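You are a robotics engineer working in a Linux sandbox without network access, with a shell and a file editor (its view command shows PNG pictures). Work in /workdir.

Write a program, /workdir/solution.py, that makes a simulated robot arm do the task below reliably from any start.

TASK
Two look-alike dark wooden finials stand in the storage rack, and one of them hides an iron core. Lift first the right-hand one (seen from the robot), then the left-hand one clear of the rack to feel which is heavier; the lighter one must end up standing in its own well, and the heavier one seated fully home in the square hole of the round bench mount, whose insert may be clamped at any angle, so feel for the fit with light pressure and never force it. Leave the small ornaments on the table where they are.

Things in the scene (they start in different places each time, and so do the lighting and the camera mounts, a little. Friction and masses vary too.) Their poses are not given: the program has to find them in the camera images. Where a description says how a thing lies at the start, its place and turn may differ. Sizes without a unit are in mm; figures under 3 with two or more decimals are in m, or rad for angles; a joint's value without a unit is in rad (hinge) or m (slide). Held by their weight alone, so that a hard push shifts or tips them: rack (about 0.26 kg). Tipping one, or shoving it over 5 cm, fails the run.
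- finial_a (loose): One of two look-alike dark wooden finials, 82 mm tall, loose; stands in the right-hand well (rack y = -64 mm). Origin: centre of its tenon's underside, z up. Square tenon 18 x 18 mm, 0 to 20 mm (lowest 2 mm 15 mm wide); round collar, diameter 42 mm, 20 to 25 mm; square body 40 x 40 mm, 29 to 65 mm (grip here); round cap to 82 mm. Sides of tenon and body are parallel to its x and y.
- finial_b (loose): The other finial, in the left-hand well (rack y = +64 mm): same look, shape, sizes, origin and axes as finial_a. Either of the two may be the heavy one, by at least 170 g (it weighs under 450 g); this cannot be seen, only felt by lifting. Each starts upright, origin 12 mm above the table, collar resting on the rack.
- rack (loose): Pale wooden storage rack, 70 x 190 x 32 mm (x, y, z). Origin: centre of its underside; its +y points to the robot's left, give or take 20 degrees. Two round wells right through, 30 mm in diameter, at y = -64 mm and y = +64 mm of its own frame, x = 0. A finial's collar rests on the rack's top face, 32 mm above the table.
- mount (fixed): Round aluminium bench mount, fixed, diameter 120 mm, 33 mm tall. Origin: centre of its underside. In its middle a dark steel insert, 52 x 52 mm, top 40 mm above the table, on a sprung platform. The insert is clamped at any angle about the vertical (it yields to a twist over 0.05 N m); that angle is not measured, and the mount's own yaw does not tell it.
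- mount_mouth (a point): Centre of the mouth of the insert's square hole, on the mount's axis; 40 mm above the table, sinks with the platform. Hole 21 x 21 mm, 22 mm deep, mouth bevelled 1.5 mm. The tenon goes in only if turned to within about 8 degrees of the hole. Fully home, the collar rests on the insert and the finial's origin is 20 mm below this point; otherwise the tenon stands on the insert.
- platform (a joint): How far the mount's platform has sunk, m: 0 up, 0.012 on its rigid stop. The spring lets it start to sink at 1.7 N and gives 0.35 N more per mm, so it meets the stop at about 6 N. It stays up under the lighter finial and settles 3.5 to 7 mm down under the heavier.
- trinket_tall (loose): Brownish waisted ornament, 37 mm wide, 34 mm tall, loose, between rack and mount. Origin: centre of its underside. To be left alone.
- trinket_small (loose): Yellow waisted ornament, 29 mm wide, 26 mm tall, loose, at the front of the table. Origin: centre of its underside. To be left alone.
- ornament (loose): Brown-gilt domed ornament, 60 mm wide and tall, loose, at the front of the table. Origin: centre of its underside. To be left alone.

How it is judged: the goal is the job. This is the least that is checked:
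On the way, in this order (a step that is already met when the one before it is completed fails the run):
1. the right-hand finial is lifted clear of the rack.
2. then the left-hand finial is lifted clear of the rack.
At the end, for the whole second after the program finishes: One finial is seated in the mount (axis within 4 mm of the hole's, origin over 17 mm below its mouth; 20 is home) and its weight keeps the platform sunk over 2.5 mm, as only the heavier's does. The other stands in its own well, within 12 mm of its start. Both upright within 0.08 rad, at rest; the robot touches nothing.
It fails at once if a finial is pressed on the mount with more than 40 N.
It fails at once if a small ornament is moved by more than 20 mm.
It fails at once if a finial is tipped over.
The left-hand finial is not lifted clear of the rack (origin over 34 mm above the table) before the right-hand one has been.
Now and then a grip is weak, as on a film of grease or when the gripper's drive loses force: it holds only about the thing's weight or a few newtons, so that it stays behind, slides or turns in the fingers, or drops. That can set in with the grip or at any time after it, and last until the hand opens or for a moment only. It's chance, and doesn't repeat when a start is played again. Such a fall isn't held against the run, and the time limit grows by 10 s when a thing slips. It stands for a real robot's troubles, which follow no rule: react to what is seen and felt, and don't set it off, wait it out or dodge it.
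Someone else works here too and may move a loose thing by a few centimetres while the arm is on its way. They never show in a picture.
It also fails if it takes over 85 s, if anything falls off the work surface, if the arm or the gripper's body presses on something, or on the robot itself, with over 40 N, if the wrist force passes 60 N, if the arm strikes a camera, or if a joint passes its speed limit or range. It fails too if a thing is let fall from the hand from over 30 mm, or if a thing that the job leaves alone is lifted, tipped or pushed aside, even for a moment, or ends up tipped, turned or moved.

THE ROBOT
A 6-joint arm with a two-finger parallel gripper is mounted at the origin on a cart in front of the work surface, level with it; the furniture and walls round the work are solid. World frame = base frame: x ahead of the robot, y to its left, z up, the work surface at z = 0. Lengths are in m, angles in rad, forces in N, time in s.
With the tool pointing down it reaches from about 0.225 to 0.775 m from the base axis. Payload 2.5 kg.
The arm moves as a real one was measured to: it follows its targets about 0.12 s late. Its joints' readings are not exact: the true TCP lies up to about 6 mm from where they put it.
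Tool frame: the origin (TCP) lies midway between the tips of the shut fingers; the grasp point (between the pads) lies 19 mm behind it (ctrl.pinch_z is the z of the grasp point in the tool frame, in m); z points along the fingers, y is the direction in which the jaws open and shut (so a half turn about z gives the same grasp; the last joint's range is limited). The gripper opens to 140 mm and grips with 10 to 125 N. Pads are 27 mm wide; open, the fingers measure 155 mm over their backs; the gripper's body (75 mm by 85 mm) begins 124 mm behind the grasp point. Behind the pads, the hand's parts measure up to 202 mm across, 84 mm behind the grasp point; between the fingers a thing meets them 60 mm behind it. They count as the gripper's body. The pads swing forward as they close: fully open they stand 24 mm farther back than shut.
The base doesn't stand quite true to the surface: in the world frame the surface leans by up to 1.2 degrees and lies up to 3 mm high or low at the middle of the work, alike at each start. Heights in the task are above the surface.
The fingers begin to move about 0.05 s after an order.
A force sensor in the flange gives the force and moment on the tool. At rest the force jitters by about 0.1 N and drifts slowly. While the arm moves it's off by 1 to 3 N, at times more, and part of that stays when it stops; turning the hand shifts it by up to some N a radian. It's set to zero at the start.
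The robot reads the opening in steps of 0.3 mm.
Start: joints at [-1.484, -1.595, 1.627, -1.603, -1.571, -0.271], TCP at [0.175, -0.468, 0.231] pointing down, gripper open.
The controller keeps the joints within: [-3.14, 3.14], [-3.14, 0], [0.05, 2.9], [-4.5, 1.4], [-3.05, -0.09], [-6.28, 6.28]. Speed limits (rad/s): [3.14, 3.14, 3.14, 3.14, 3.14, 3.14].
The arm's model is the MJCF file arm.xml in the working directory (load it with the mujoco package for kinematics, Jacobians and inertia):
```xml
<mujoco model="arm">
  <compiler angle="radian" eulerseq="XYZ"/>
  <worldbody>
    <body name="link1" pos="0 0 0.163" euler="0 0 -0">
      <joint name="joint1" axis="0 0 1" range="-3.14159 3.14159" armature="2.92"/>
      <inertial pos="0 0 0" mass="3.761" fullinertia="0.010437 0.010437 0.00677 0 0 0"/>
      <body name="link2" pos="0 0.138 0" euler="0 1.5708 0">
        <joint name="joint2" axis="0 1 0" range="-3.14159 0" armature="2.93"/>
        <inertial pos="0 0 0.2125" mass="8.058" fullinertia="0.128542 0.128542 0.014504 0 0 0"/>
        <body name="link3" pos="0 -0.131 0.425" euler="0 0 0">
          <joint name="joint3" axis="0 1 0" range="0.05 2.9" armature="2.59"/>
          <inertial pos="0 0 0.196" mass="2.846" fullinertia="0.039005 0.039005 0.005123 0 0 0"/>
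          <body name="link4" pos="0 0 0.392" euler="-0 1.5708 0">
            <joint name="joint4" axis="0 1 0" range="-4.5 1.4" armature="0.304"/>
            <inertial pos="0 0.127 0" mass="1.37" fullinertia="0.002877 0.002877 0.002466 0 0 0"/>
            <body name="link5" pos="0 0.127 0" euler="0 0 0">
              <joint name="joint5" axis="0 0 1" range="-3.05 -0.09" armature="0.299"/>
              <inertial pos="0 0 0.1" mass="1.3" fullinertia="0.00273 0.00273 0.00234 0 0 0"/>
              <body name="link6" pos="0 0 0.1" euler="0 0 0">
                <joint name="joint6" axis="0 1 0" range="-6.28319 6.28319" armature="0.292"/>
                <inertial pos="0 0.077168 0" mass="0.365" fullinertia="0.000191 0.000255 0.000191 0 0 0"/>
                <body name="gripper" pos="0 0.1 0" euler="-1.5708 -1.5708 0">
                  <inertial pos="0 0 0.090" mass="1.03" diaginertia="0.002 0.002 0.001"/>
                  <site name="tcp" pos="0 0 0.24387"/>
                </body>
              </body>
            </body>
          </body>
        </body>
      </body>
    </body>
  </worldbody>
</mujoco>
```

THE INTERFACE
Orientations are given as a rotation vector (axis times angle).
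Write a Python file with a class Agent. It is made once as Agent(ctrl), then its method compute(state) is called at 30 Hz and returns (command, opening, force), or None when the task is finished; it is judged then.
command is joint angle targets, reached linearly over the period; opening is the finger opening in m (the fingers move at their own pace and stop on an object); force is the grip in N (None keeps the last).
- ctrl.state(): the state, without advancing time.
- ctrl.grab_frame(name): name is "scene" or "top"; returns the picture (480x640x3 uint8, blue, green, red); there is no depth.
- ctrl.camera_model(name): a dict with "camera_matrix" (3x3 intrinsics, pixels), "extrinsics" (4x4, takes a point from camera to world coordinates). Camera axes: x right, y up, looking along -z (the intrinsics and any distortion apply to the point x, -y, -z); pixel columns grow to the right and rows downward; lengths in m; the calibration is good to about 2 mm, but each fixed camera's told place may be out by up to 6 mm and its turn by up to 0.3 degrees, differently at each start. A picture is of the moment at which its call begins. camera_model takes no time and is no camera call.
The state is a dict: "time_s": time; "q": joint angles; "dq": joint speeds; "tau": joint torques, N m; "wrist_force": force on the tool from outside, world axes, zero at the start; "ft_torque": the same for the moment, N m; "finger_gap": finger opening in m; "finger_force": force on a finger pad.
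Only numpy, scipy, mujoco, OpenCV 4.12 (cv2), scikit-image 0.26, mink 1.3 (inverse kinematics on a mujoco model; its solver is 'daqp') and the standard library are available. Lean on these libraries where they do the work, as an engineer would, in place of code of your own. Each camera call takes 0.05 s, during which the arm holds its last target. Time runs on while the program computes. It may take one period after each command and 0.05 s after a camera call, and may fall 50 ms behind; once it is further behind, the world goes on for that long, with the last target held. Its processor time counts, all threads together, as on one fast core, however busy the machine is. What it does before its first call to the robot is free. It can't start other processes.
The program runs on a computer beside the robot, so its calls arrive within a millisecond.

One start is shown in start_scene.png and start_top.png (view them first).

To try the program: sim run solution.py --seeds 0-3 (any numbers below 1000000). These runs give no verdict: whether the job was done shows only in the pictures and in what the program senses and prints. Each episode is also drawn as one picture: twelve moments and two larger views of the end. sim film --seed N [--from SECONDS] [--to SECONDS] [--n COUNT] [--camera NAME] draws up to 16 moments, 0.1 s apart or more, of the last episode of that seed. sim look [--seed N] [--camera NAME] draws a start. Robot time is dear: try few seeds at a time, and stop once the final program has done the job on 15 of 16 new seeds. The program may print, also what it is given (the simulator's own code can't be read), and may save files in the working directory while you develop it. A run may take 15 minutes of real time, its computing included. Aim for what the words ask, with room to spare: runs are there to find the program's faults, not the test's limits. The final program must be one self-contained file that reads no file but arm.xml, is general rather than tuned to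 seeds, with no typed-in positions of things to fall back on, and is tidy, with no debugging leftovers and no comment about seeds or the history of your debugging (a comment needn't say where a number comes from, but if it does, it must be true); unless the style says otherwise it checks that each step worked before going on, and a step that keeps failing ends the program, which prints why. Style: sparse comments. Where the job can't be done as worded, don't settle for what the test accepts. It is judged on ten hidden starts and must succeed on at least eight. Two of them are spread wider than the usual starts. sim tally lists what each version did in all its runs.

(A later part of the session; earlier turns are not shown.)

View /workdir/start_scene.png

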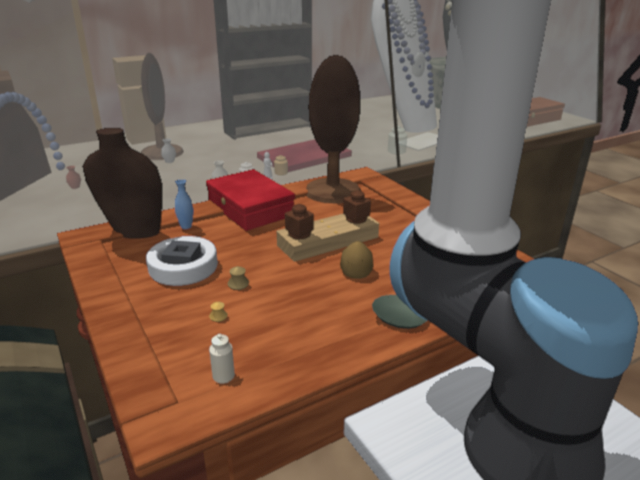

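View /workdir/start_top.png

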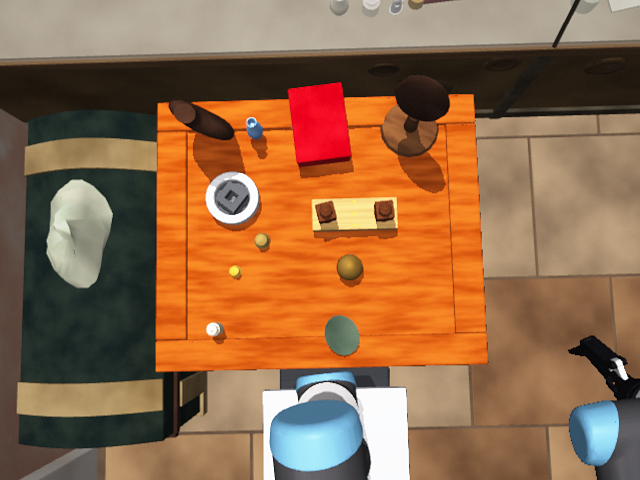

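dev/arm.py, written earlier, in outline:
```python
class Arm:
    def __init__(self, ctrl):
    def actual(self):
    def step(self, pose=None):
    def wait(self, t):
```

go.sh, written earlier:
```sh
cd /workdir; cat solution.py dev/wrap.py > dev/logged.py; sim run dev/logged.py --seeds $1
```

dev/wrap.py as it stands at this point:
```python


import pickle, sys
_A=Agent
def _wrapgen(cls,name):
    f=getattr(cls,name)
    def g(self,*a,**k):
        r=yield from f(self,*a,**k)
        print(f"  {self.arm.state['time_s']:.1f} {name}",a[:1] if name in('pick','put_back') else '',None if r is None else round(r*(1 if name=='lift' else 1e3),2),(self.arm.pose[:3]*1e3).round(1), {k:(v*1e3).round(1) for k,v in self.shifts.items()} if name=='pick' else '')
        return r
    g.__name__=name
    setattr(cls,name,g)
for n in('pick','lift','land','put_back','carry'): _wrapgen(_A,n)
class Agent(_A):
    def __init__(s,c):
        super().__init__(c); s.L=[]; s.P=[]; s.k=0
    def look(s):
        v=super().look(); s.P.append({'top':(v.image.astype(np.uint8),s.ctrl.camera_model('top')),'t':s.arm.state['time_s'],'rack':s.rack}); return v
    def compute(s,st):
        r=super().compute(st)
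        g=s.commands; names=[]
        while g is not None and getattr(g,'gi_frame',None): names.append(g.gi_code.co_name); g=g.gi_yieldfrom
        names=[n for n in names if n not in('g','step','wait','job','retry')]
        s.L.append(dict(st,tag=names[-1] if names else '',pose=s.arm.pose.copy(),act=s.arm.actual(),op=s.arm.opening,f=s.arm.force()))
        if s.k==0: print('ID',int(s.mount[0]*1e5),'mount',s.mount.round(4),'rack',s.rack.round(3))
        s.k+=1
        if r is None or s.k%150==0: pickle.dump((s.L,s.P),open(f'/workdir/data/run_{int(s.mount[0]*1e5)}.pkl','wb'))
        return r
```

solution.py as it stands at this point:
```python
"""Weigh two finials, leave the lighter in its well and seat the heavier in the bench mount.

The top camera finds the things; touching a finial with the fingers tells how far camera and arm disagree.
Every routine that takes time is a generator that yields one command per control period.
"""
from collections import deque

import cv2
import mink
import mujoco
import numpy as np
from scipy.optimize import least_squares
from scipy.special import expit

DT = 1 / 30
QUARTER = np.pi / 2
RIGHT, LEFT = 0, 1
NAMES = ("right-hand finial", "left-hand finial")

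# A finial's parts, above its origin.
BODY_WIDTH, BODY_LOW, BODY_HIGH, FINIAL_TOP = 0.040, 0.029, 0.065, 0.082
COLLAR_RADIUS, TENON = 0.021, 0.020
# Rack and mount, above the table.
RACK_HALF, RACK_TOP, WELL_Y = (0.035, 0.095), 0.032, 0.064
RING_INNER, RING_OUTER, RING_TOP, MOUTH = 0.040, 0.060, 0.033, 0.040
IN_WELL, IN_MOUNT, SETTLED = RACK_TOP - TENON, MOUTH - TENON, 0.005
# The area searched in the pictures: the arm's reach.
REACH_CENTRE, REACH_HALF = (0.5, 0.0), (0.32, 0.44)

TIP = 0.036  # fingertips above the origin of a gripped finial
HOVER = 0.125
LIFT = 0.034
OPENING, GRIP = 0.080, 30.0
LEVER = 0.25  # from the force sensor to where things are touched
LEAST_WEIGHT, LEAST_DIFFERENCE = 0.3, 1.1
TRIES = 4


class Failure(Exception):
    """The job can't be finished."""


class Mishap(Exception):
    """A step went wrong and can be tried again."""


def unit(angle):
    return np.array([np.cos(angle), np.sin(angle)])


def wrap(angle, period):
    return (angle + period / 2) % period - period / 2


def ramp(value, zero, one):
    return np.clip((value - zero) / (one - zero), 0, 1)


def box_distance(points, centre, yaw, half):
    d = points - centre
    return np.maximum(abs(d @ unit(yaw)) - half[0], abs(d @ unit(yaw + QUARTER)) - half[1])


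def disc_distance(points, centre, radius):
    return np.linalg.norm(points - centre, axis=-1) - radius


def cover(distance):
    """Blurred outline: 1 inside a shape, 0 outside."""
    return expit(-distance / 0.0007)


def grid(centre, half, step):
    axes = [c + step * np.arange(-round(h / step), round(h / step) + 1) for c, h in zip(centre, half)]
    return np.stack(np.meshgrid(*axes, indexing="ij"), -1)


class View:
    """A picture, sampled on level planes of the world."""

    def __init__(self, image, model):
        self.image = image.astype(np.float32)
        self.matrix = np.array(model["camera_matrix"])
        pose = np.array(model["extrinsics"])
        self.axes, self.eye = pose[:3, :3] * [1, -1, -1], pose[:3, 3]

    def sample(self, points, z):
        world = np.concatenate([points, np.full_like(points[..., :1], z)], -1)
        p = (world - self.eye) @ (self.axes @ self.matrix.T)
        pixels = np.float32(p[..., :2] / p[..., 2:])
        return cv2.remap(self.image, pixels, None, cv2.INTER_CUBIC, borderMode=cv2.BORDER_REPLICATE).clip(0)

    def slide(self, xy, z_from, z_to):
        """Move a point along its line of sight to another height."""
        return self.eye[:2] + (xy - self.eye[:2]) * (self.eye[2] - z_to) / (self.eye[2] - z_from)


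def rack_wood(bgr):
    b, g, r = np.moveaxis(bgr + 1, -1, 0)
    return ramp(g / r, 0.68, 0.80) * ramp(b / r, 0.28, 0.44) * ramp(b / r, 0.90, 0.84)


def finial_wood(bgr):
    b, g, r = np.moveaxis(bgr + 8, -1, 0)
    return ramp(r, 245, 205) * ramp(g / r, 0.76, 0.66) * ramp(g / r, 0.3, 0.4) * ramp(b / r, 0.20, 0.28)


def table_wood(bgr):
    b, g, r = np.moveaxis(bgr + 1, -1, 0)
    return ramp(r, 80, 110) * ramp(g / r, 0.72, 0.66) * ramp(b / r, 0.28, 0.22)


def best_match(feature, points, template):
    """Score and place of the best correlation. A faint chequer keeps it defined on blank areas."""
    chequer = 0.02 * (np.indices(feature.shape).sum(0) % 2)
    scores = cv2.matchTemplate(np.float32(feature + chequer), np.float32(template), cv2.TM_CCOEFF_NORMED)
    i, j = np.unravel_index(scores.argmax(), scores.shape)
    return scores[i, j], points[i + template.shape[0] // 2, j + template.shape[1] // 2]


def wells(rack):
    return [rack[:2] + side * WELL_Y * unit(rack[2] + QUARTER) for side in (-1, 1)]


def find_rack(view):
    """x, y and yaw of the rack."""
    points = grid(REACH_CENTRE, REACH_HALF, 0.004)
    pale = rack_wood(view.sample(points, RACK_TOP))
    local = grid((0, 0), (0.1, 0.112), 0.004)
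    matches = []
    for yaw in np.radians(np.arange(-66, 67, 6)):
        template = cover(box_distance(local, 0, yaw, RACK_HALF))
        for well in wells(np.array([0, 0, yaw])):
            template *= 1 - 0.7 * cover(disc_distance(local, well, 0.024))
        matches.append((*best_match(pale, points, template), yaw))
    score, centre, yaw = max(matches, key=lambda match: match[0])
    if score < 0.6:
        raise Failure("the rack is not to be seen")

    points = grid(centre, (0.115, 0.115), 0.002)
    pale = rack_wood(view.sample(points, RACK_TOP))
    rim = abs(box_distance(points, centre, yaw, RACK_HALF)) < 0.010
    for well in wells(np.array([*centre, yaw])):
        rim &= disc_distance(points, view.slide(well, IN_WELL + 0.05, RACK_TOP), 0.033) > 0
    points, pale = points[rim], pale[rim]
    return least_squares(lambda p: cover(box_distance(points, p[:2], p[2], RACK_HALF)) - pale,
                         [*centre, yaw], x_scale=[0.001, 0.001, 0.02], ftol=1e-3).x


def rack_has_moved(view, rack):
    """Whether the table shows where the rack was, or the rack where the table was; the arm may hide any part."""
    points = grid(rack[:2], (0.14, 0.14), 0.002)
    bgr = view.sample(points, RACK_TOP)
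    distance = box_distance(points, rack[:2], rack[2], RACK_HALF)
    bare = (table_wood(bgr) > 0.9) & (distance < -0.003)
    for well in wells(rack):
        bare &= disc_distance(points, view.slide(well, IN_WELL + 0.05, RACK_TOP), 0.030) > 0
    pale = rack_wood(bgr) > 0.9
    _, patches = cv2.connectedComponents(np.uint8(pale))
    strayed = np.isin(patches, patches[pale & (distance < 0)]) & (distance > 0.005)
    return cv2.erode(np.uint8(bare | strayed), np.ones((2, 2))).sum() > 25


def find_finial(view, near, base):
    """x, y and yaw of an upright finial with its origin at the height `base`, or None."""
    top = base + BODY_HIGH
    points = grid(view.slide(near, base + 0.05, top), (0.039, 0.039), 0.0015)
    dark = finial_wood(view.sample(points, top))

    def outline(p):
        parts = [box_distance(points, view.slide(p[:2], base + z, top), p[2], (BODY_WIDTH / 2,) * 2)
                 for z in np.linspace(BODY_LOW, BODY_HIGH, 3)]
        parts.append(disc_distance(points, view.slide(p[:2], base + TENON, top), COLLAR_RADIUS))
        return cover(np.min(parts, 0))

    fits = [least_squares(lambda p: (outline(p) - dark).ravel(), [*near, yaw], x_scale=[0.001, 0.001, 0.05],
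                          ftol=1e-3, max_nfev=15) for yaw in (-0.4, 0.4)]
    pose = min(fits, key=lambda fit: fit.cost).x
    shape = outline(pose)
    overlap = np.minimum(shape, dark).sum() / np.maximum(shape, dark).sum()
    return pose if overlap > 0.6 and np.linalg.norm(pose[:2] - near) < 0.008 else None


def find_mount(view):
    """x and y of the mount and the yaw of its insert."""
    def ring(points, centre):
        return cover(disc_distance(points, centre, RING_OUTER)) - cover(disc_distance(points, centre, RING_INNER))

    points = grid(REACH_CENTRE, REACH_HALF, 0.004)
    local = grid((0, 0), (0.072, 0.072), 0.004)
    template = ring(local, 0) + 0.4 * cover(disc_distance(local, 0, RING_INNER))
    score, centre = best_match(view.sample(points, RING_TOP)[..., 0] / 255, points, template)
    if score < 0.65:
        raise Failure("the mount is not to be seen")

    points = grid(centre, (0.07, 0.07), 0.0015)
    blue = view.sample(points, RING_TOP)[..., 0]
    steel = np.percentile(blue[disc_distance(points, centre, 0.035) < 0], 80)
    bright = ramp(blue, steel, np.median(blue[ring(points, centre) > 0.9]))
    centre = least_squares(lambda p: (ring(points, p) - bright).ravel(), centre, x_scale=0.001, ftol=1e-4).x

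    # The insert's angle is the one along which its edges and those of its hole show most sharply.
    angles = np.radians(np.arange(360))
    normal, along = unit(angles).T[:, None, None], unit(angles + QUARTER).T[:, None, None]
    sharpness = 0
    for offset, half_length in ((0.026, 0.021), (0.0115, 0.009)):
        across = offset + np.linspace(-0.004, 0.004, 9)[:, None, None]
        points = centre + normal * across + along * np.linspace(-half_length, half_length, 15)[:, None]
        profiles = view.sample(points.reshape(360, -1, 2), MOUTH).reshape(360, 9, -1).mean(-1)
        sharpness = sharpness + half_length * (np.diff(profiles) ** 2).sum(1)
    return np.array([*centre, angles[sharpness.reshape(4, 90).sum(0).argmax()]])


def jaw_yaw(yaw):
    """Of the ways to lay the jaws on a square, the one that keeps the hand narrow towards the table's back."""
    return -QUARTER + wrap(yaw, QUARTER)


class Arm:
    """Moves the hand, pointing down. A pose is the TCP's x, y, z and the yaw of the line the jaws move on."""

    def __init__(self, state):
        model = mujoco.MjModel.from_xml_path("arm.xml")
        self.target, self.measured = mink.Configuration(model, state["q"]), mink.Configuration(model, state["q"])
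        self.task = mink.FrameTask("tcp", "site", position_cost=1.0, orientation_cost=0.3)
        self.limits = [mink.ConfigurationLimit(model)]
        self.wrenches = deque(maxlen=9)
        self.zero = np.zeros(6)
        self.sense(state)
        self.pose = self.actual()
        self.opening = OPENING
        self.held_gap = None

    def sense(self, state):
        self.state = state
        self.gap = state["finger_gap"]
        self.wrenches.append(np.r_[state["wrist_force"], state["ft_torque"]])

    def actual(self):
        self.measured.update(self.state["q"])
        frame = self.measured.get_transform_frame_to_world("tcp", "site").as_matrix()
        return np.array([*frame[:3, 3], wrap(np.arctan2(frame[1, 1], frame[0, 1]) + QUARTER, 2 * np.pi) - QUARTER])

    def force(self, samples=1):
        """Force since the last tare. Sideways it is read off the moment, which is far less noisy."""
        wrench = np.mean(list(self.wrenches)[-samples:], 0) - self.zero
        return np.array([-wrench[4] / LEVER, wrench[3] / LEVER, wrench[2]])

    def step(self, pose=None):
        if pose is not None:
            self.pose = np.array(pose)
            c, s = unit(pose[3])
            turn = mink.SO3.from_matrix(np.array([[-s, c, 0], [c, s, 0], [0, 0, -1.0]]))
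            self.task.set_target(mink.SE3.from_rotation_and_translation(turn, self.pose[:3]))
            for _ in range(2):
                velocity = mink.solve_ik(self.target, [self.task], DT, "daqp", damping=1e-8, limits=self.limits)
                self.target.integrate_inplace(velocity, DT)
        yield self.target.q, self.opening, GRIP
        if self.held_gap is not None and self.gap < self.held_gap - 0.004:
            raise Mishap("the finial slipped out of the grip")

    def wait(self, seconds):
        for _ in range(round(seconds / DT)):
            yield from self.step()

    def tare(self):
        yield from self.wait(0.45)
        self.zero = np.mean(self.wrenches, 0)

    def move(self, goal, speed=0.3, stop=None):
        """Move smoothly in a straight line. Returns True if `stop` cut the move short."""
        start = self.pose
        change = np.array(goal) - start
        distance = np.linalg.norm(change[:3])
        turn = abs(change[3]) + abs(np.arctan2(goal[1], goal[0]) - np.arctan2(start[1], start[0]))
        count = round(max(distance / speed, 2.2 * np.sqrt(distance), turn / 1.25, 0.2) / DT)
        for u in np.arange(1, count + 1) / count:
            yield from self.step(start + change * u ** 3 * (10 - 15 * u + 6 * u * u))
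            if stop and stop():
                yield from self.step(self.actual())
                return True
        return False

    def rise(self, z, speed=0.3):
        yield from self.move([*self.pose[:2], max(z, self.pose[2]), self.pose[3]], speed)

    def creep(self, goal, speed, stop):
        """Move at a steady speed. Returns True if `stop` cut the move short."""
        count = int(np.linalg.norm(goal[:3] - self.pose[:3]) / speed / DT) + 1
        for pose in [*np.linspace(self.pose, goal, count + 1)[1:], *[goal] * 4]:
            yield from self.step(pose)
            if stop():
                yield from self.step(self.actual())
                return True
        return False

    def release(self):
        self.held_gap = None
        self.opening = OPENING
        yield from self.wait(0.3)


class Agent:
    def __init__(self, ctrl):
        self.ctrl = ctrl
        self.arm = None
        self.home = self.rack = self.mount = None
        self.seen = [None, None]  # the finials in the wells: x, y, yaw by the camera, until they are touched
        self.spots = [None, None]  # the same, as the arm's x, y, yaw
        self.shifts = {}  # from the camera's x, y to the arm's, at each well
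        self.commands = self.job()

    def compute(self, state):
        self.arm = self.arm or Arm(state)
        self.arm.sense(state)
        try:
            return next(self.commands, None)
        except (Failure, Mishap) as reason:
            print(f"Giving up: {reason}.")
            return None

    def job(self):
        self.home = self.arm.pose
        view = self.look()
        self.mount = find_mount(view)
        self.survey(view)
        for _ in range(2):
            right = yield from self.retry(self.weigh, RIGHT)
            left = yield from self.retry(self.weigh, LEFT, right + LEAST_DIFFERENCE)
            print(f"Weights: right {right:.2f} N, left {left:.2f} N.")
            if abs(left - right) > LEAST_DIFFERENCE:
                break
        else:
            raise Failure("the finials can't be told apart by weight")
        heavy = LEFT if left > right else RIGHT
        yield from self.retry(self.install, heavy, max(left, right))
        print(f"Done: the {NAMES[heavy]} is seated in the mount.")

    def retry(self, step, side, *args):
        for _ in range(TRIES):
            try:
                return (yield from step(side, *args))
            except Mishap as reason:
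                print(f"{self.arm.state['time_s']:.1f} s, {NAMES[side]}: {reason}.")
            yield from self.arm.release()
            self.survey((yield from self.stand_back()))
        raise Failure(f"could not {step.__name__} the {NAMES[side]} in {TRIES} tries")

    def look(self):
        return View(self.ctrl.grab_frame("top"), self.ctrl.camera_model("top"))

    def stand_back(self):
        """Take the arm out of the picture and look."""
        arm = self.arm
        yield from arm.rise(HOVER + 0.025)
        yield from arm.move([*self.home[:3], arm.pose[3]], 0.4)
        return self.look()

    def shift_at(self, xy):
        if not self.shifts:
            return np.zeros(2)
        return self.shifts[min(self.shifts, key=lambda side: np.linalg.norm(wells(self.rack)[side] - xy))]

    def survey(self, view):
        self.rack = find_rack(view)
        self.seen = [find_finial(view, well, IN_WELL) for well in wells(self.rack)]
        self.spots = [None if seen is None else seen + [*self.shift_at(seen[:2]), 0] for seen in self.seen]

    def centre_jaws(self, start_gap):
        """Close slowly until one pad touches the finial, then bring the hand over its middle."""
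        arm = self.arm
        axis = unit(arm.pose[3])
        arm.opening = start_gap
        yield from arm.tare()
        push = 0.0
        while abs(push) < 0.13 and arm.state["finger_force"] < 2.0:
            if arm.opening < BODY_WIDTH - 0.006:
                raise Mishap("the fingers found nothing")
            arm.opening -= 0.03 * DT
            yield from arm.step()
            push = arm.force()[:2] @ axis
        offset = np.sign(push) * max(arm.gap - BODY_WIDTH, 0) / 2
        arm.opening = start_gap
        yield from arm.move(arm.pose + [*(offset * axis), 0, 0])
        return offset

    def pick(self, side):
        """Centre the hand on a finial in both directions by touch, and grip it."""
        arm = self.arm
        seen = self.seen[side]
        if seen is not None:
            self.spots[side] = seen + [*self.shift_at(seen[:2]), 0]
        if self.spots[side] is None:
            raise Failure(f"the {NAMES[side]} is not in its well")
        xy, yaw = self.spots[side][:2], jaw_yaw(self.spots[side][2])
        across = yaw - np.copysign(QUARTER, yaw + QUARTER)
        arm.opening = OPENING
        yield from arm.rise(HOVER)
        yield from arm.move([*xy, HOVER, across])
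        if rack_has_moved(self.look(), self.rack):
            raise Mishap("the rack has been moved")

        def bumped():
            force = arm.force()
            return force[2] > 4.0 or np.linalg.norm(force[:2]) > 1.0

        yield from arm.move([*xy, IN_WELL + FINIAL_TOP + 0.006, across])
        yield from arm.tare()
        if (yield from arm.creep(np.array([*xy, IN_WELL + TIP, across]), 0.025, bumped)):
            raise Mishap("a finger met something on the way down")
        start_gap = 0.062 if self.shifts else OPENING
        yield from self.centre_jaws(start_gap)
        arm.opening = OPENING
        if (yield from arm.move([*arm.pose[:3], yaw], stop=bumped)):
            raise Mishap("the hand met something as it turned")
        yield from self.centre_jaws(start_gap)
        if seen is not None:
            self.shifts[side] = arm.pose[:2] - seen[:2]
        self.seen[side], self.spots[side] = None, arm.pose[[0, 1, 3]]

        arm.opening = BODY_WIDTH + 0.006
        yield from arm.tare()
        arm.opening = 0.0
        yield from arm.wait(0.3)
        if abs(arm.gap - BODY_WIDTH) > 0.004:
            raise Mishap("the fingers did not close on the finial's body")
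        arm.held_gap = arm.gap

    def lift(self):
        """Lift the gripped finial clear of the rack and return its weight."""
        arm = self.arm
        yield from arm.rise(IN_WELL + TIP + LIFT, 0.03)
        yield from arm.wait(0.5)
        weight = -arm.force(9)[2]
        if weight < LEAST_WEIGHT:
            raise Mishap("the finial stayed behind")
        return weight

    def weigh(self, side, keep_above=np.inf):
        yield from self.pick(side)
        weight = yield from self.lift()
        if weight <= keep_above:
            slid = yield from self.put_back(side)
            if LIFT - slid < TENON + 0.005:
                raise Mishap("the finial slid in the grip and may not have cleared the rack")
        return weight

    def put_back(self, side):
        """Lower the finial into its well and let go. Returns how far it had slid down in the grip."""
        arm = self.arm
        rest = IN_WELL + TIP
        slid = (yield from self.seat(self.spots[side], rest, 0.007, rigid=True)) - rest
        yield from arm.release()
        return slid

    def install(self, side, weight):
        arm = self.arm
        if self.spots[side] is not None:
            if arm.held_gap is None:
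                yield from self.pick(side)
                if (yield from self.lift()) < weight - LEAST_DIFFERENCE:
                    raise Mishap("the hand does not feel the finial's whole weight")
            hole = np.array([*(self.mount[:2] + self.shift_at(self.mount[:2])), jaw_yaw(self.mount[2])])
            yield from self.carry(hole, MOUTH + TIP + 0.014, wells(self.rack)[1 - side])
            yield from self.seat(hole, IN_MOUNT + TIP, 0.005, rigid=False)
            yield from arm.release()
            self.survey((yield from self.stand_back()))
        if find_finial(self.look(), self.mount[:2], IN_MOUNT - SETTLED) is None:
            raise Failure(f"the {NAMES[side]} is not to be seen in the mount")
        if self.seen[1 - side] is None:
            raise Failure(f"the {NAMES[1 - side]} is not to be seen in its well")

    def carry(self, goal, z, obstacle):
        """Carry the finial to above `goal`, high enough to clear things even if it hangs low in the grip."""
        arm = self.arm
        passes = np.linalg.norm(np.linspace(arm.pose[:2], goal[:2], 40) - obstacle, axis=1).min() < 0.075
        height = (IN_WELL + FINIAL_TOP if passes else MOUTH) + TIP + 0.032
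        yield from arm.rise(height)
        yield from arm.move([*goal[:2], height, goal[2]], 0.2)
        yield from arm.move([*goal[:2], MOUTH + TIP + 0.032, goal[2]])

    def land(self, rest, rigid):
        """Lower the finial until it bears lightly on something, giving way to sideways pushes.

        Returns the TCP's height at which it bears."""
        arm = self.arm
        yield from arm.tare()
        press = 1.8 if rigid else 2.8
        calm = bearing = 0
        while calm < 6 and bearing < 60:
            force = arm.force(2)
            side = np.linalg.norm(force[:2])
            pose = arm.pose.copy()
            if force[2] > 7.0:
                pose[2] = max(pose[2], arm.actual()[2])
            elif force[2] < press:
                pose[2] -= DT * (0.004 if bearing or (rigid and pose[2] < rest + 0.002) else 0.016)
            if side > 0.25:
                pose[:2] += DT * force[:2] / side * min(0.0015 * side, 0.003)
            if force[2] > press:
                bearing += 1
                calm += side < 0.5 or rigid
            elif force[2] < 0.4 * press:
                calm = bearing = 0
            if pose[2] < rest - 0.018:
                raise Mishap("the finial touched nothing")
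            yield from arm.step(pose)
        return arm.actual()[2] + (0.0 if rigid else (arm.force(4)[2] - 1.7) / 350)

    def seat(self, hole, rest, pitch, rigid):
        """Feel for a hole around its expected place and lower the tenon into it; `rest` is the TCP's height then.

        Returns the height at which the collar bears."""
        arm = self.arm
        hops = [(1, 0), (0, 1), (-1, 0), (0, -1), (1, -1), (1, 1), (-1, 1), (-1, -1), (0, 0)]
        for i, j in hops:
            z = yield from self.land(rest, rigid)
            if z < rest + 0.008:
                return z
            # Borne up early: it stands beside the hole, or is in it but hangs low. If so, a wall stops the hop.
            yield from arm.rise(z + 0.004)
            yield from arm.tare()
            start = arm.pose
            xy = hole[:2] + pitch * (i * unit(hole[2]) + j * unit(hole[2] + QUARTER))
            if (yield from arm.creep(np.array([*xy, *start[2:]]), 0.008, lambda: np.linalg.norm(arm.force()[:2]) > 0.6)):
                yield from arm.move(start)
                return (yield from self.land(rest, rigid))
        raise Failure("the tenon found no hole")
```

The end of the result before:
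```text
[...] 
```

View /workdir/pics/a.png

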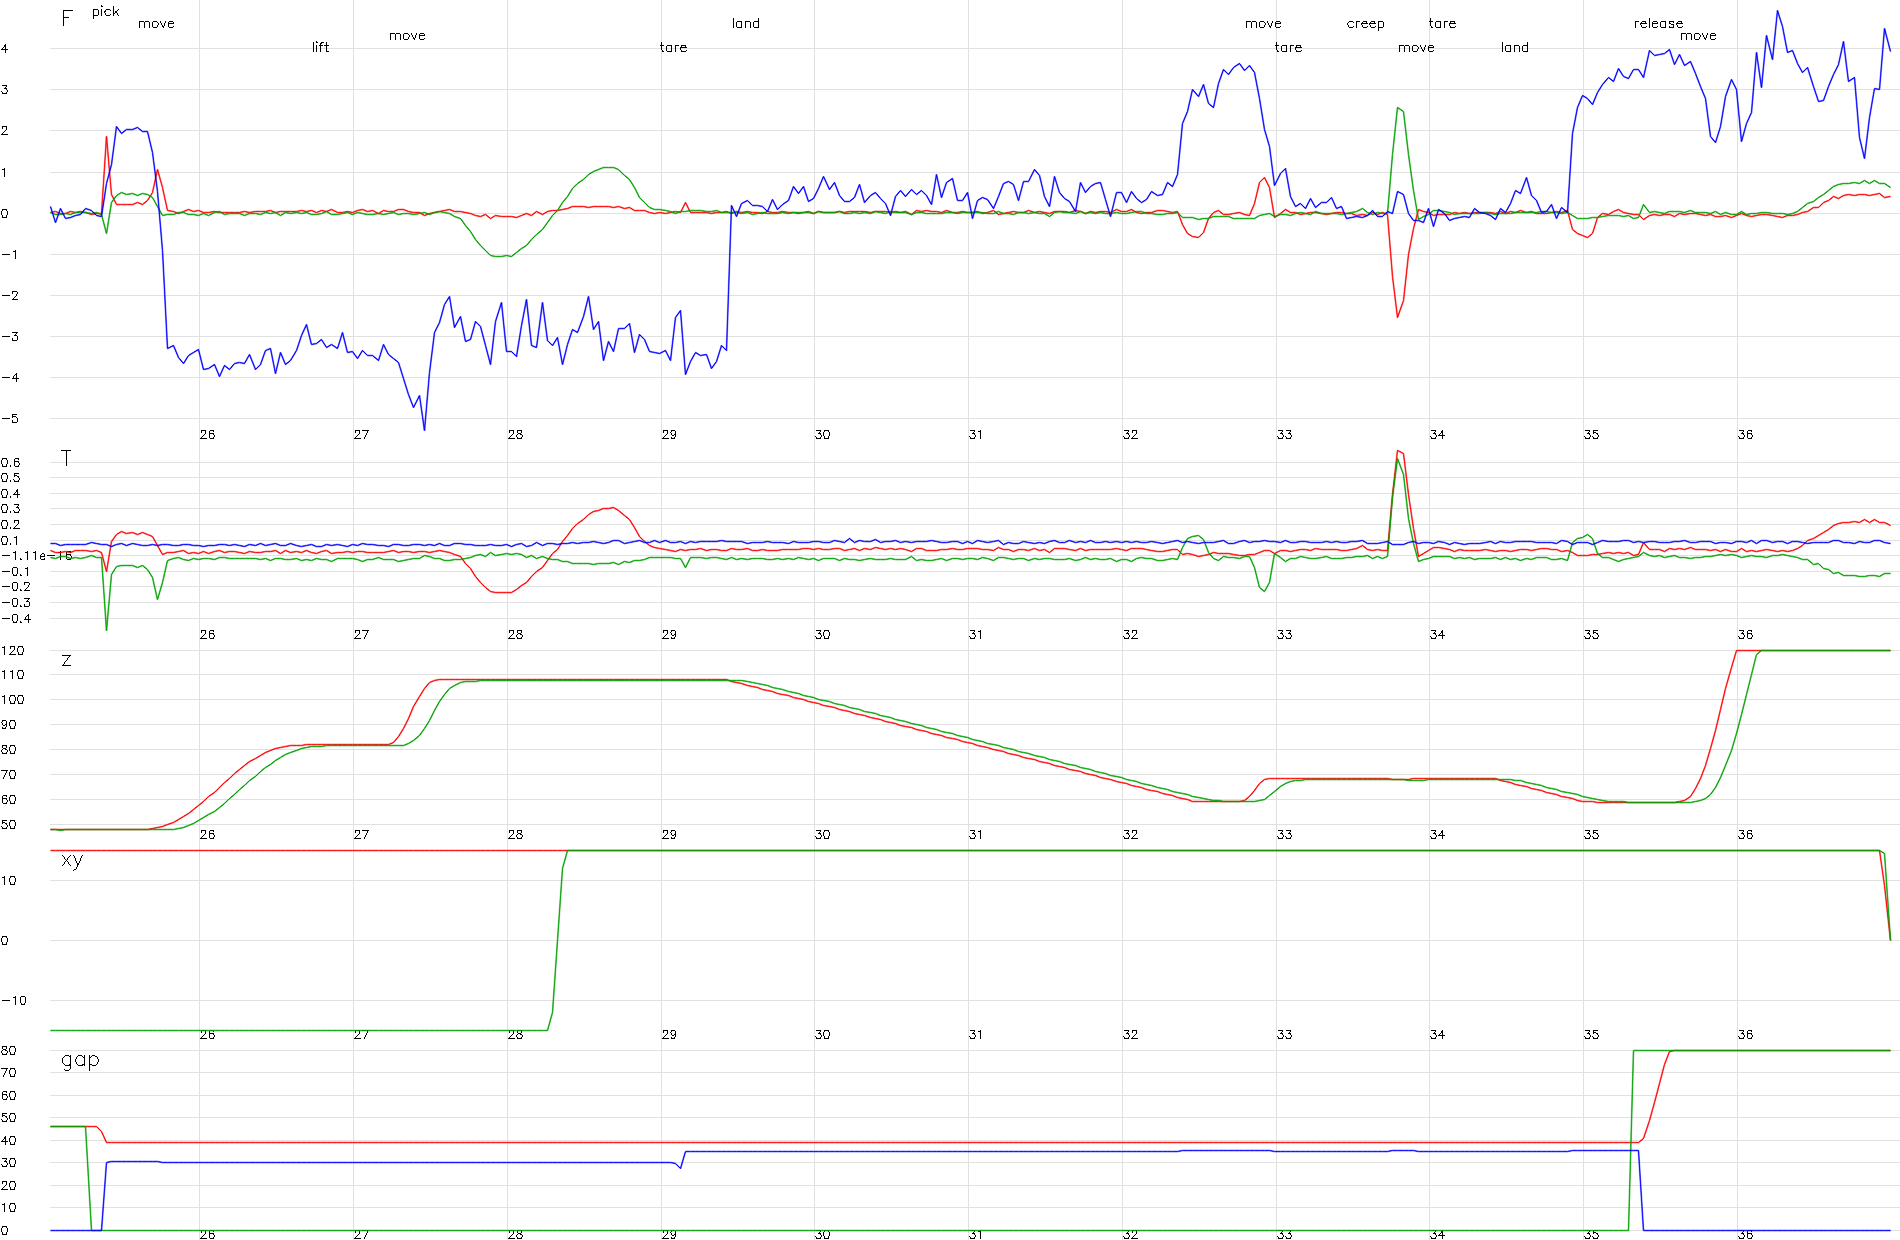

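```bash
cd /workdir; python - <<'E'
s=open('solution.py').read()
head=s[:s.index('class Agent:')]
head=head.replace("def find_finial(view, near, base):","def find_finial(view, near, base, within=0.008):").replace("np.linalg.norm(pose[:2] - near) < 0.008","np.linalg.norm(pose[:2] - near) < within")
head=head.replace("OPENING, GRIP = 0.080, 30.0\n","OPENING = 0.080\nGRIP, TIGHT_GRIP = 30.0, 80.0\n")
head=head.replace('''        self.opening = OPENING
        self.held_gap = None

''','''        self.opening, self.grip = OPENING, GRIP
        self.held_gap = None
        self.weakened = False

''')
head=head.replace('''        self.gap = state["finger_gap"]
''','''        self.gap, self.pad_force = state["finger_gap"], state["finger_force"]
''')
head=head.replace('''        yield self.target.q, self.opening, GRIP
        if self.held_gap is not None and self.gap < self.held_gap - 0.004:
            raise Mishap("the finial slipped out of the grip")
''','''        yield self.target.q, self.opening, self.grip
        if self.held_gap is not None:
            if self.gap < self.held_gap - 0.004:
                self.held_gap = None
                raise Mishap("the finial slipped in the fingers")
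            if self.pad_force < 0.7 * GRIP:
                self.weakened, self.grip = True, TIGHT_GRIP
''')
head=head.replace('''    def step(self, pose=None):''','''    def pushed_aside(self, limit):
        return np.linalg.norm(self.force()[:2]) > limit

    def jolted(self):
        """Whether the sideways force jumped; turning the hand only makes it drift."""
        return np.linalg.norm((self.force() - self.force(3))[:2]) > 0.6

    def step(self, pose=None):''')
head=head.replace('''    def tare(self):
        yield from self.wait(0.45)''','''    def tare(self, seconds=0.45):
        yield from self.wait(seconds)''')
head=head.replace('''        self.held_gap = None
        self.opening = OPENING
        yield from self.wait(0.3)
''','''        self.held_gap, self.weakened = None, False
        self.opening, self.grip = OPENING, GRIP
        yield from self.wait(0.35)
''')
head=head.replace('''    def rise(self, z, speed=0.3):
        yield from self.move([*self.pose[:2], max(z, self.pose[2]), self.pose[3]], speed)
''','''    def rise(self, z, speed=0.3):
        if z > self.pose[2]:
            yield from self.move([*self.pose[:2], z, self.pose[3]], speed)
''')
head=head.replace('''        count = int(np.linalg.norm(goal[:3] - self.pose[:3]) / speed / DT) + 1
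''','''        change = goal - self.pose
        count = int(max(np.linalg.norm(change[:3]) / speed, abs(change[3]) / 0.5) / DT) + 1
''')
body='''class Agent:
    def __init__(self, ctrl):
        self.ctrl = ctrl
        self.arm = None
        self.home = self.rack = self.mount = None
        self.finials = [None, None]  # x, y and yaw of those in their wells, as the camera has them
        self.shifts = {}  # from the camera's x, y to the arm's, at each well
        self.commands = self.job()

    def compute(self, state):
        self.arm = self.arm or Arm(state)
        self.arm.sense(state)
        try:
            return next(self.commands, None)
        except (Failure, Mishap) as reason:
            print(f"Giving up: {reason}.")
            return None

    def job(self):
        self.home = self.arm.pose
        view = self.look()
        self.mount = find_mount(view)
        self.survey(view)
        for _ in range(2):
            right = yield from self.retry(self.weigh, RIGHT)
            left = yield from self.retry(self.weigh, LEFT, right + LEAST_DIFFERENCE)
            print(f"Weights: right {right:.2f} N, left {left:.2f} N.")
            if abs(left - right) > LEAST_DIFFERENCE:
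                break
        else:
            raise Failure("the finials can't be told apart by weight")
        heavy = LEFT if left > right else RIGHT
        yield from self.retry(self.install, heavy, max(left, right))
        if self.finials[1 - heavy] is None:
            raise Failure(f"the {NAMES[1 - heavy]} is not to be seen in its well")
        print(f"Done: the {NAMES[heavy]} is seated in the mount.")

    def retry(self, step, side, *args):
        for _ in range(TRIES):
            try:
                return (yield from step(side, *args))
            except Mishap as reason:
                print(f"{self.arm.state['time_s']:.1f} s, {NAMES[side]}: {reason}.")
            yield from self.empty_hand(side)
            yield from self.stand_back()
        raise Failure(f"could not {step.__name__} the {NAMES[side]} in {TRIES} tries")

    def empty_hand(self, side):
        """After a mishap: return whatever still hangs in the fingers to its well, and open them."""
        arm = self.arm
        try:
            if arm.opening == 0:
                yield from arm.wait(0.3)
                at_well = np.linalg.norm(arm.pose[:2] - self.place(side)[:2]) < 0.012
                if arm.held_gap is not None or (arm.gap > 0.015 and not at_well):
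                    arm.held_gap = arm.gap
                    yield from self.put_back(side)
        except Mishap as reason:
            print(f"Putting it back: {reason}.")
        yield from arm.release()

    def look(self):
        return View(self.ctrl.grab_frame("top"), self.ctrl.camera_model("top"))

    def survey(self, view):
        self.rack = find_rack(view)
        self.finials = [find_finial(view, well, IN_WELL) for well in wells(self.rack)]

    def stand_back(self):
        """Take the arm out of the picture and find the rack and the finials anew."""
        arm = self.arm
        yield from arm.rise(HOVER + 0.035)
        yield from arm.move([*self.home[:3], arm.pose[3]], 0.4)
        self.survey(self.look())

    def check_rack(self):
        if rack_has_moved(self.look(), self.rack):
            raise Mishap("the rack has been moved")

    def for_arm(self, seen):
        """The arm's x, y and jaw yaw for a square thing that the camera has at `seen`."""
        shift = 0
        if self.shifts:
            nearness = [1 / (1e-6 + np.sum((wells(self.rack)[side] - seen[:2]) ** 2)) for side in self.shifts]
            shift = np.average(list(self.shifts.values()), axis=0, weights=nearness)
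        return np.array([*(seen[:2] + shift), jaw_yaw(seen[2])])

    def place(self, side):
        """The arm's x, y and yaw for a finial in its well."""
        seen = self.finials[side]
        return self.for_arm(np.array([*wells(self.rack)[side], 0]) if seen is None else seen)

    def centre_jaws(self):
        """Close slowly until one pad touches the finial, then bring the hand over its middle.

        Returns how far the pad had nudged the finial before the touch was certain."""
        arm = self.arm
        axis, closing = unit(arm.pose[3]), 0.001
        arm.opening = 0.062 if self.shifts else OPENING
        yield from arm.tare()
        pushes = [0.0]
        while abs(pushes[-1]) < 0.14 and arm.pad_force < 2.0:
            if arm.opening < BODY_WIDTH - 0.006:
                raise Mishap("the fingers found nothing")
            arm.opening -= closing
            yield from arm.step()
            pushes.append(arm.force()[:2] @ axis)
        sign = np.sign(pushes[-1])
        periods_pushed = np.argmax(np.cumsum(sign * np.array(pushes[:-9:-1]) - 0.04))
        offset = max(arm.gap - BODY_WIDTH, 0) / 2
        arm.opening = arm.gap + 0.006
        yield from arm.move(arm.pose + [*(sign * offset * axis), 0, 0])
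        return -sign * periods_pushed * closing / 2 * axis

    def pick(self, place, base):
        """Centre the hand on an upright finial by touch, in both directions, and grip it.

        Returns the x, y at which it stood."""
        arm = self.arm
        xy, yaw = place[:2], place[2]
        across = yaw - np.copysign(QUARTER, yaw + QUARTER)
        hover = HOVER + base - IN_WELL
        yield from arm.rise(hover)
        arm.opening = OPENING
        yield from arm.move([*xy, hover, across])
        self.check_rack()
        yield from arm.move([*xy, base + FINIAL_TOP + 0.006, across])
        yield from arm.tare()
        if (yield from arm.creep(np.array([*xy, base + TIP, across]), 0.025,
                                 lambda: arm.force()[2] > 4.0 or arm.pushed_aside(1.0))):
            raise Mishap("a finger met something on the way down")
        self.check_rack()
        nudge = yield from self.centre_jaws()
        arm.opening = OPENING
        if (yield from arm.move([*arm.pose[:3], yaw], stop=arm.jolted)):
            raise Mishap("the hand met something as it turned")
        nudge = nudge + (yield from self.centre_jaws())

        arm.opening = BODY_WIDTH + 0.006
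        yield from arm.tare()
        arm.opening = 0.0
        yield from arm.wait(0.3)
        if abs(arm.gap - BODY_WIDTH) > 0.004:
            raise Mishap("the fingers did not close on the finial's body")
        arm.held_gap = arm.gap
        return arm.pose[:2] - nudge

    def lift(self):
        """Lift the gripped finial clear and return its weight."""
        arm = self.arm
        yield from arm.rise(arm.pose[2] + LIFT, 0.03)
        yield from arm.wait(0.5)
        weight = -arm.force(9)[2]
        if weight < LEAST_WEIGHT:
            raise Mishap("the finial's weight is not felt")
        return weight

    def take(self, side):
        """Lift a finial out of its well and return its weight."""
        seen = self.finials[side]
        if seen is None:
            raise Failure(f"the {NAMES[side]} is not to be seen in its well")
        self.shifts[side] = (yield from self.pick(self.place(side), IN_WELL)) - seen[:2]
        return (yield from self.lift())

    def weigh(self, side, keep_above=np.inf):
        """Weigh a finial and put it back, unless it is heavier than `keep_above` and firmly held."""
        weight = yield from self.take(side)
        if weight <= keep_above or self.arm.weakened:
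            slid = yield from self.put_back(side)
            if LIFT - slid < TENON + 0.005:
                raise Mishap("the finial slid in the grip and may not have cleared the rack")
        return weight

    def put_back(self, side):
        """Lower the finial into its well and let go. Returns how far it had slid down in the grip."""
        arm = self.arm
        if rack_has_moved(self.look(), self.rack):
            yield from self.stand_back()
        place, rest = self.place(side), IN_WELL + TIP
        if np.linalg.norm(arm.pose[:2] - place[:2]) > 0.008:
            yield from self.carry(side, place, RACK_TOP)
        z = yield from self.seat(np.array([*arm.pose[:2], rest, arm.pose[3]]), sprung=False)
        if z is None:
            raise Failure(f"the {NAMES[side]} does not go back into its well")
        yield from arm.release()
        return z - rest

    def install(self, side, weight):
        arm = self.arm
        if arm.held_gap is None:
            if self.finials[side] is None:
                if not (yield from self.retrieve_from_mount()):
                    return
            elif (yield from self.take(side)) < weight - 1.5:
                raise Mishap("the hand does not feel the finial's whole weight")
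        if arm.weakened:
            raise Mishap("the grip is too weak to carry it")
        hole = self.for_arm(self.mount)
        yield from self.carry(side, hole, MOUTH)
        if (yield from self.seat(np.insert(hole, 2, IN_MOUNT + TIP), sprung=True)) is None:
            raise Mishap("the tenon does not find the hole")
        yield from arm.release()
        yield from self.stand_back()
        seen = find_finial(self.look(), self.mount[:2], IN_MOUNT - SETTLED, within=0.004)
        if seen is None:
            raise Mishap("the finial is not to be seen in the middle of the mount")

    def retrieve_from_mount(self):
        """Feel how high a finial stands that got away over the mount. Unless it is home, lift it and return True."""
        arm = self.arm
        view, home = self.look(), IN_MOUNT - SETTLED
        seen = find_finial(view, self.mount[:2], home, within=0.018)
        if seen is None:
            raise Failure("the heavier finial has fallen and stands neither in its well nor on the mount")
        x, y, yaw = self.for_arm(seen)
        arm.opening = 0.002
        yield from arm.move([x, y, HOVER + 0.035, yaw])
        yield from arm.move([x, y, MOUTH + FINIAL_TOP + 0.006, yaw])
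        yield from arm.tare()
        if not (yield from arm.creep(np.array([x, y, home + FINIAL_TOP - 0.014, yaw]), 0.012,
                                     lambda: arm.force(2)[2] > 1.3)):
            raise Mishap("the finial's cap is not felt")
        if arm.pose[2] - FINIAL_TOP < home + 0.007:
            yield from self.stand_back()
            return False
        base = MOUTH - SETTLED
        seen[:2] = view.slide(seen[:2], home + 0.05, base + 0.05)
        yield from self.pick(self.for_arm(seen), base)
        yield from self.lift()
        return True

    def carry(self, side, goal, surface):
        """Carry the finial to above `goal`, high enough to clear things even if it hangs low in the grip."""
        arm = self.arm
        reach = TIP + (0.032 if arm.held_gap > BODY_WIDTH - 0.004 else 0.050)
        path = np.linspace(arm.pose[:2], goal[:2], 40)
        over_other = np.linalg.norm(path - self.place(1 - side)[:2], axis=1).min() < 0.075
        height = max(reach + (IN_WELL + FINIAL_TOP if over_other else MOUTH), arm.pose[2])
        yield from arm.rise(height)
        yield from arm.move([*goal[:2], height, goal[2]], 0.2)
        if height > surface + reach + 0.002:
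            yield from arm.move([*goal[:2], surface + reach, goal[2]])

    def land(self, rest, sprung):
        """Lower the finial until it bears lightly on something, giving way to sideways pushes.

        Returns the TCP's height at which it began to bear."""
        arm = self.arm
        press, speed = (2.8, 0.018) if sprung else (1.8, 0.015)
        calm = bearing = 0
        while calm < 6 and bearing < 45:
            force = arm.force(2)
            sideways = np.linalg.norm(force[:2])
            pose = arm.pose.copy()
            if force[2] > 7.0:
                pose[2] = max(pose[2], arm.actual()[2])
            elif force[2] < press:
                pose[2] -= DT * (0.004 if bearing or (not sprung and pose[2] < rest + 0.002) else speed)
            if sideways > 0.25:
                pose[:2] += DT * force[:2] / sideways * min(0.0015 * sideways, 0.003)
            if force[2] > press:
                bearing += 1
                calm += sideways < 0.5 or not sprung
            elif force[2] < 0.4 * press:
                calm = bearing = 0
            if pose[2] < rest - 0.016:
                raise Mishap("the finial touched nothing")
            yield from arm.step(pose)
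        sunk = np.clip((arm.force(4)[2] - SPRING_START) / SPRING_RATE, 0, 0.012) if sprung else 0.0
        return arm.actual()[2] + sunk

    def twist(self):
        """Turn the tenon through a quarter turn on the insert until the platform springs up around it."""
        arm = self.arm
        start = arm.pose
        for angle in (-QUARTER / 2, QUARTER / 2):
            if (yield from arm.creep(start + [0, 0, 0, angle], 0.01, lambda: arm.force(3)[2] < 1.2)):
                yield from arm.move(arm.pose + [0, 0, 0, np.copysign(0.06, angle)])
                return
        yield from arm.move(start, 0.01)

    def seat(self, home, sprung):
        """Feel for a hole near the pose `home` and lower the tenon into it until the collar bears.

        Returns the TCP's height at which it does, or None."""
        arm = self.arm
        rest = home[2]
        pitch, surely_in = (0.0045, 0.008) if sprung else (0.007, 0.014)
        axes = np.array([unit(home[3]), unit(home[3] + QUARTER)])
        yield from arm.tare()
        z = yield from self.land(rest, sprung)
        for hop in HOPS:
            if z < rest + surely_in:
                return z
            # It stands beside the hole, or is in it but hangs low in the grip. If so, a wall stops the hop.
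            yield from arm.rise(z + 0.007)
            yield from arm.wait(0.15)
            start = arm.pose
            goal = np.array([*(home[:2] + pitch * (hop @ axes)), *start[2:]])
            blocked = yield from arm.creep(goal, 0.009, lambda: arm.pushed_aside(0.6))
            if blocked:
                yield from arm.move(start)
            yield from arm.tare(0.45 if blocked else 0.1)
            z = yield from self.land(rest, sprung)
            if blocked:
                return z
        if sprung and z > rest + surely_in:
            yield from self.twist()
            standing, z = z, (yield from self.land(rest, sprung))
            return z if z < standing - 0.014 else None
        return z if z < rest + surely_in else None
'''
head=head.replace("# The area searched","SPRING_START, SPRING_RATE = 1.7, 350.0\n# The area searched")
head=head.replace("TRIES = 4\n","TRIES = 4\nHOPS = np.array([(1, 0), (0, 1), (-1, 0), (0, -1), (1, -1), (1, 1), (-1, 1), (-1, -1), (0, 0)])\n")
open('solution.py','w').write(head+body)
w=open('dev/wrap.py').read()
a=w.index('        print(f"  {self.arm'); b=w.index('        return r')
w=w[:a]+'''        print(f"  {self.arm.state['time_s']:.1f} {name}",a[:1] if name in('take','put_back') else '',r if r is None or r is True or r is False else np.round(r*(1 if name=='take' else 1e3),2),(self.arm.pose[:3]*1e3).round(1), {k:(v*1e3).round(1).tolist() for k,v in self.shifts.items()} if name=='take' else '')
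'''+w[b:]
w=w.replace("('pick','lift','land','put_back','carry')","('take','land','carry','twist','retrieve_from_mount')")
w=w.replace("        s.k+=1","""        if s.arm.held_gap is not None and len(s.L)>2 and abs(st['finger_force']-s.L[-2]['finger_force'])>2: print(f"   pad {st['time_s']:.2f} {st['finger_force']:.1f} gap {st['finger_gap']*1e3:.1f}")
        s.k+=1""")
open('dev/wrap.py','w').write(w)
E
time sh dev/go.sh 4-9
```

```text
seed 4: ran (40.25 s, 0.18 s of it while the program computed)
  peaks (forces smoothed over 0.04 s; joint_speed as a share of its limit): {'wrist_N': 5.84, 'joint_speed': 0.73}
  printed:
    ID 48991 mount [ 0.4899 -0.152   1.309 ] rack [ 0.532  0.084 -0.266]
      12.4 take (0,) 1.22 [523.4  19.2  82. ] {0: [7.5, -2.2]}
      15.8 land  48.19 [523.   19.3  48.1] 
      27.6 take (1,) 3.52 [556.1 142.   82. ] {0: [7.5, -2.2], 1: [7.0, -2.7]}
    Weights: right 1.22 N, left 3.52 N.
      30.2 carry  None [ 497.3 -154.4  108. ] 
      33.1 land  74.48 [ 497.1 -154.3   70.2] 
      36.2 land  55.97 [ 496.  -158.1   50.3] 
    Done: the left-hand finial is seated in the mount.
seed 5: ran (69.14 s, 0.29 s of it while the program computed)
  peaks (forces smoothed over 0.04 s; joint_speed as a share of its limit): {'wrist_N': 5.89, 'joint_speed': 0.72}
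  printed:
    ID 57796 mount [0.578  0.1485 0.3316] rack [ 0.464 -0.152 -0.364]
      12.1 take (0,) 3.95 [ 443.3 -215.5   82. ] {0: [1.1, -4.0]}
      15.4 land  48.19 [ 443.  -215.2   48.2] 
      26.8 take (1,) 1.03 [486.6 -98.1  82. ] {0: [1.1, -4.0], 1: [0.3, -5.5]}
      30.2 land  48.2 [486.3 -97.8  48.1] 
    Weights: right 3.95 N, left 1.03 N.
      41.7 take (0,) 4.09 [ 443.2 -215.4   82. ] {0: [0.9, -3.9], 1: [0.3, -5.5]}
      44.8 carry  None [578.4 143.5 108. ] 
      47.4 land  78.2 [578.2 143.5  72.6] 
      49.5 land  78.85 [579.7 139.2  73.1] 
      51.8 land  78.37 [582.4 145.1  72.7] 
      54.0 land  80.86 [576.7 147.8  75.2] 
      56.3 land  79.08 [574.  142.   75.3] 
      58.4 land  78.76 [575.4 137.7  74.1] 
      61.0 land  78.47 [584.  140.6  72.6] 
      64.6 land  58.86 [581.1 149.2  53.7] 
    Done: the right-hand finial is seated in the mount.
seed 6: ran (38.8 s, 0.2 s of it while the program computed)
  peaks (forces smoothed over 0.04 s; joint_speed as a share of its limit): {'wrist_N': 5.51, 'joint_speed': 0.72}
  printed:
    ID 44496 mount [ 0.445  -0.0588  0.8203] rack [ 0.574  0.126 -0.538]
      13.1 take (0,) 1.92 [541.2  70.8  82. ] {0: [0.1, -1.7]}
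      16.6 land  48.18 [540.8  70.9  48.1] 
      28.1 take (1,) 3.48 [608.7 181.3  82. ] {0: [0.1, -1.7], 1: [2.7, -0.8]}
    Weights: right 1.92 N, left 3.48 N.
      30.7 carry  None [445.7 -60.3 108. ] 
      34.7 land  52.63 [445.6 -60.1  48. ] 
    Done: the left-hand finial is seated in the mount.
seed 7: ran (53.81 s, 0.16 s of it while the program computed)
  peaks (forces smoothed over 0.04 s; joint_speed as a share of its limit): {'wrist_N': 6.75, 'joint_speed': 0.72}
  printed:
    ID 48615 mount [0.4862 0.047  0.2618] rack [ 0.436 -0.145 -0.029]
      13.3 take (0,) 3.66 [ 431.3 -212.3   82. ] {0: [-3.1, -3.3]}
      16.7 land  48.18 [ 431.  -212.1   48.2] 
      28.2 take (1,) 1.19 [436.8 -84.   82. ] {0: [-3.1, -3.3], 1: [-1.5, -2.8]}
      31.6 land  48.17 [436.4 -83.8  48.1] 
    Weights: right 3.66 N, left 1.19 N.
      43.3 take (0,) 4.29 [ 431.9 -212.4   82. ] {0: [-2.5, -3.4], 1: [-1.5, -2.8]}
      45.7 carry  None [484.5  44.1 108. ] 
      49.6 land  56.22 [484.7  44.2  51. ] 
    Done: the right-hand finial is seated in the mount.
seed 8: stopped at 105.01 s: out of time (105.01 s, 0.38 s of it while the program computed)
  peaks (forces smoothed over 0.04 s; joint_speed as a share of its limit): {'wrist_N': 5.77, 'joint_speed': 0.73}
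  printed:
    ID 53851 mount [ 0.5385 -0.1404  1.4137] rack [0.476 0.114 0.06 ]
      13.8 take (0,) 3.64 [482.3  49.9  82. ] {0: [2.0, 0.5]}
      17.2 land  48.2 [481.9  50.   48.2] 
      28.7 take (1,) 1.34 [474. 178.  82.] {0: [2.0, 0.5], 1: [1.7, 0.7]}
      32.1 land  48.19 [473.6 178.   47.9] 
    Weights: right 3.64 N, left 1.34 N.
       pad 42.08 9.0 gap 39.8
       pad 42.11 5.1 gap 39.8
    43.0 s, right-hand finial: the finial slipped in the fingers.
       pad 56.45 9.3 gap 39.8
       pad 56.48 6.2 gap 39.8
    57.4 s, right-hand finial: the finial slipped in the fingers.
      72.5 take (0,) 3.8 [482.1  50.6  82. ] {0: [1.6, 0.7], 1: [1.7, 0.7]}
      73.9 carry  None [ 540.1 -139.7  108. ] 
      76.7 land  75.24 [ 540.  -139.5   69.6] 
      78.8 land  75.56 [ 539.2 -144.1   70.2] 
      80.9 land  77.56 [ 544.4 -140.3   72.4] 
      83.2 land  76.94 [ 540.7 -135.1   72. ] 
      85.4 land  77.14 [ 535.6 -138.9   73. ] 
      87.4 land  78.92 [ 534.9 -143.4   73.9] 
      90.1 land  78.02 [ 543.7 -144.8   72.1] 
      92.7 land  77.5 [ 545.2 -135.9   72.6] 
      95.3 land  76.96 [ 536.2 -134.4   71.9] 
      97.7 land  75.58 [ 540.  -139.5   70.2] 
      103.5 twist  None [ 540.  -139.5   70.2] 
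      103.8 land  75.28 [ 539.8 -139.5   69.6] 
    103.8 s, right-hand finial: the tenon does not find the hole.
seed 9: stopped at 105.01 s: out of time (105.01 s, 0.57 s of it while the program computed)
  peaks (forces smoothed over 0.04 s; joint_speed as a share of its limit): {'wrist_N': 6.3, 'joint_speed': 0.78}
  printed:
    ID 58698 mount [0.587  0.1882 0.3142] rack [ 0.451 -0.057 -0.029]
      11.9 take (0,) 1.38 [ 456.5 -120.3   82. ] {0: [7.6, 0.6]}
      15.3 land  48.19 [ 456.1 -120.1   48.2] 
      26.7 take (1,) 3.92 [450.5   2.4  82. ] {0: [7.6, 0.6], 1: [-2.4, -3.9]}
    Weights: right 1.38 N, left 3.92 N.
      28.2 carry  None [587.7 185.6 108. ] 
      30.9 land  78.74 [587.5 185.6  73.2] 
      32.9 land  80.39 [588.9 181.3  75.5] 
      35.2 land  78.83 [591.8 187.   73.6] 
      37.4 land  79.33 [586.1 189.9  74.4] 
      39.8 land  77.95 [583.2 184.2  71.9] 
      41.8 land  79.31 [584.6 179.9  74.7] 
      44.3 land  78.95 [593.2 182.7  74.3] 
      46.9 land  77.6 [590.4 191.3  73.9] 
      49.3 land  78.16 [581.8 188.5  73.8] 
      51.5 land  79.12 [587.5 185.6  73.2] 
      57.2 twist  None [587.5 185.6  73.2] 
      57.4 land  79.56 [587.4 185.7  73.2] 
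    57.4 s, left-hand finial: the tenon does not find the hole.
      59.5 carry  None [450.5   2.4 100. ] 
      64.0 land  48.19 [450.    2.5  48.2] 
       pad 77.48 23.8 gap 39.2
       pad 77.95 20.3 gap 39.0
       pad 78.22 6.3 gap 35.2
    78.2 s, left-hand finial: the finial slipped in the fingers.
       pad 91.70 9.1 gap 39.8
       pad 91.73 4.6 gap 39.8
       pad 92.57 0.4 gap 37.4
    92.6 s, left-hand finial: the finial slipped in the fingers.
seed 4 drawn, picture: /workdir/pics/film_24_4.png
seed 5 drawn, picture: /workdir/pics/film_24_5.png
seed 6 drawn, picture: /workdir/pics/film_24_6.png
seed 7 drawn, picture: /workdir/pics/film_24_7.png
seed 8 drawn, picture: /workdir/pics/film_24_8.png
seed 9 drawn, picture: /workdir/pics/film_24_9.png
6 run

real	4m0.495s
user	0m0.024s
sys	0m0.018s
```

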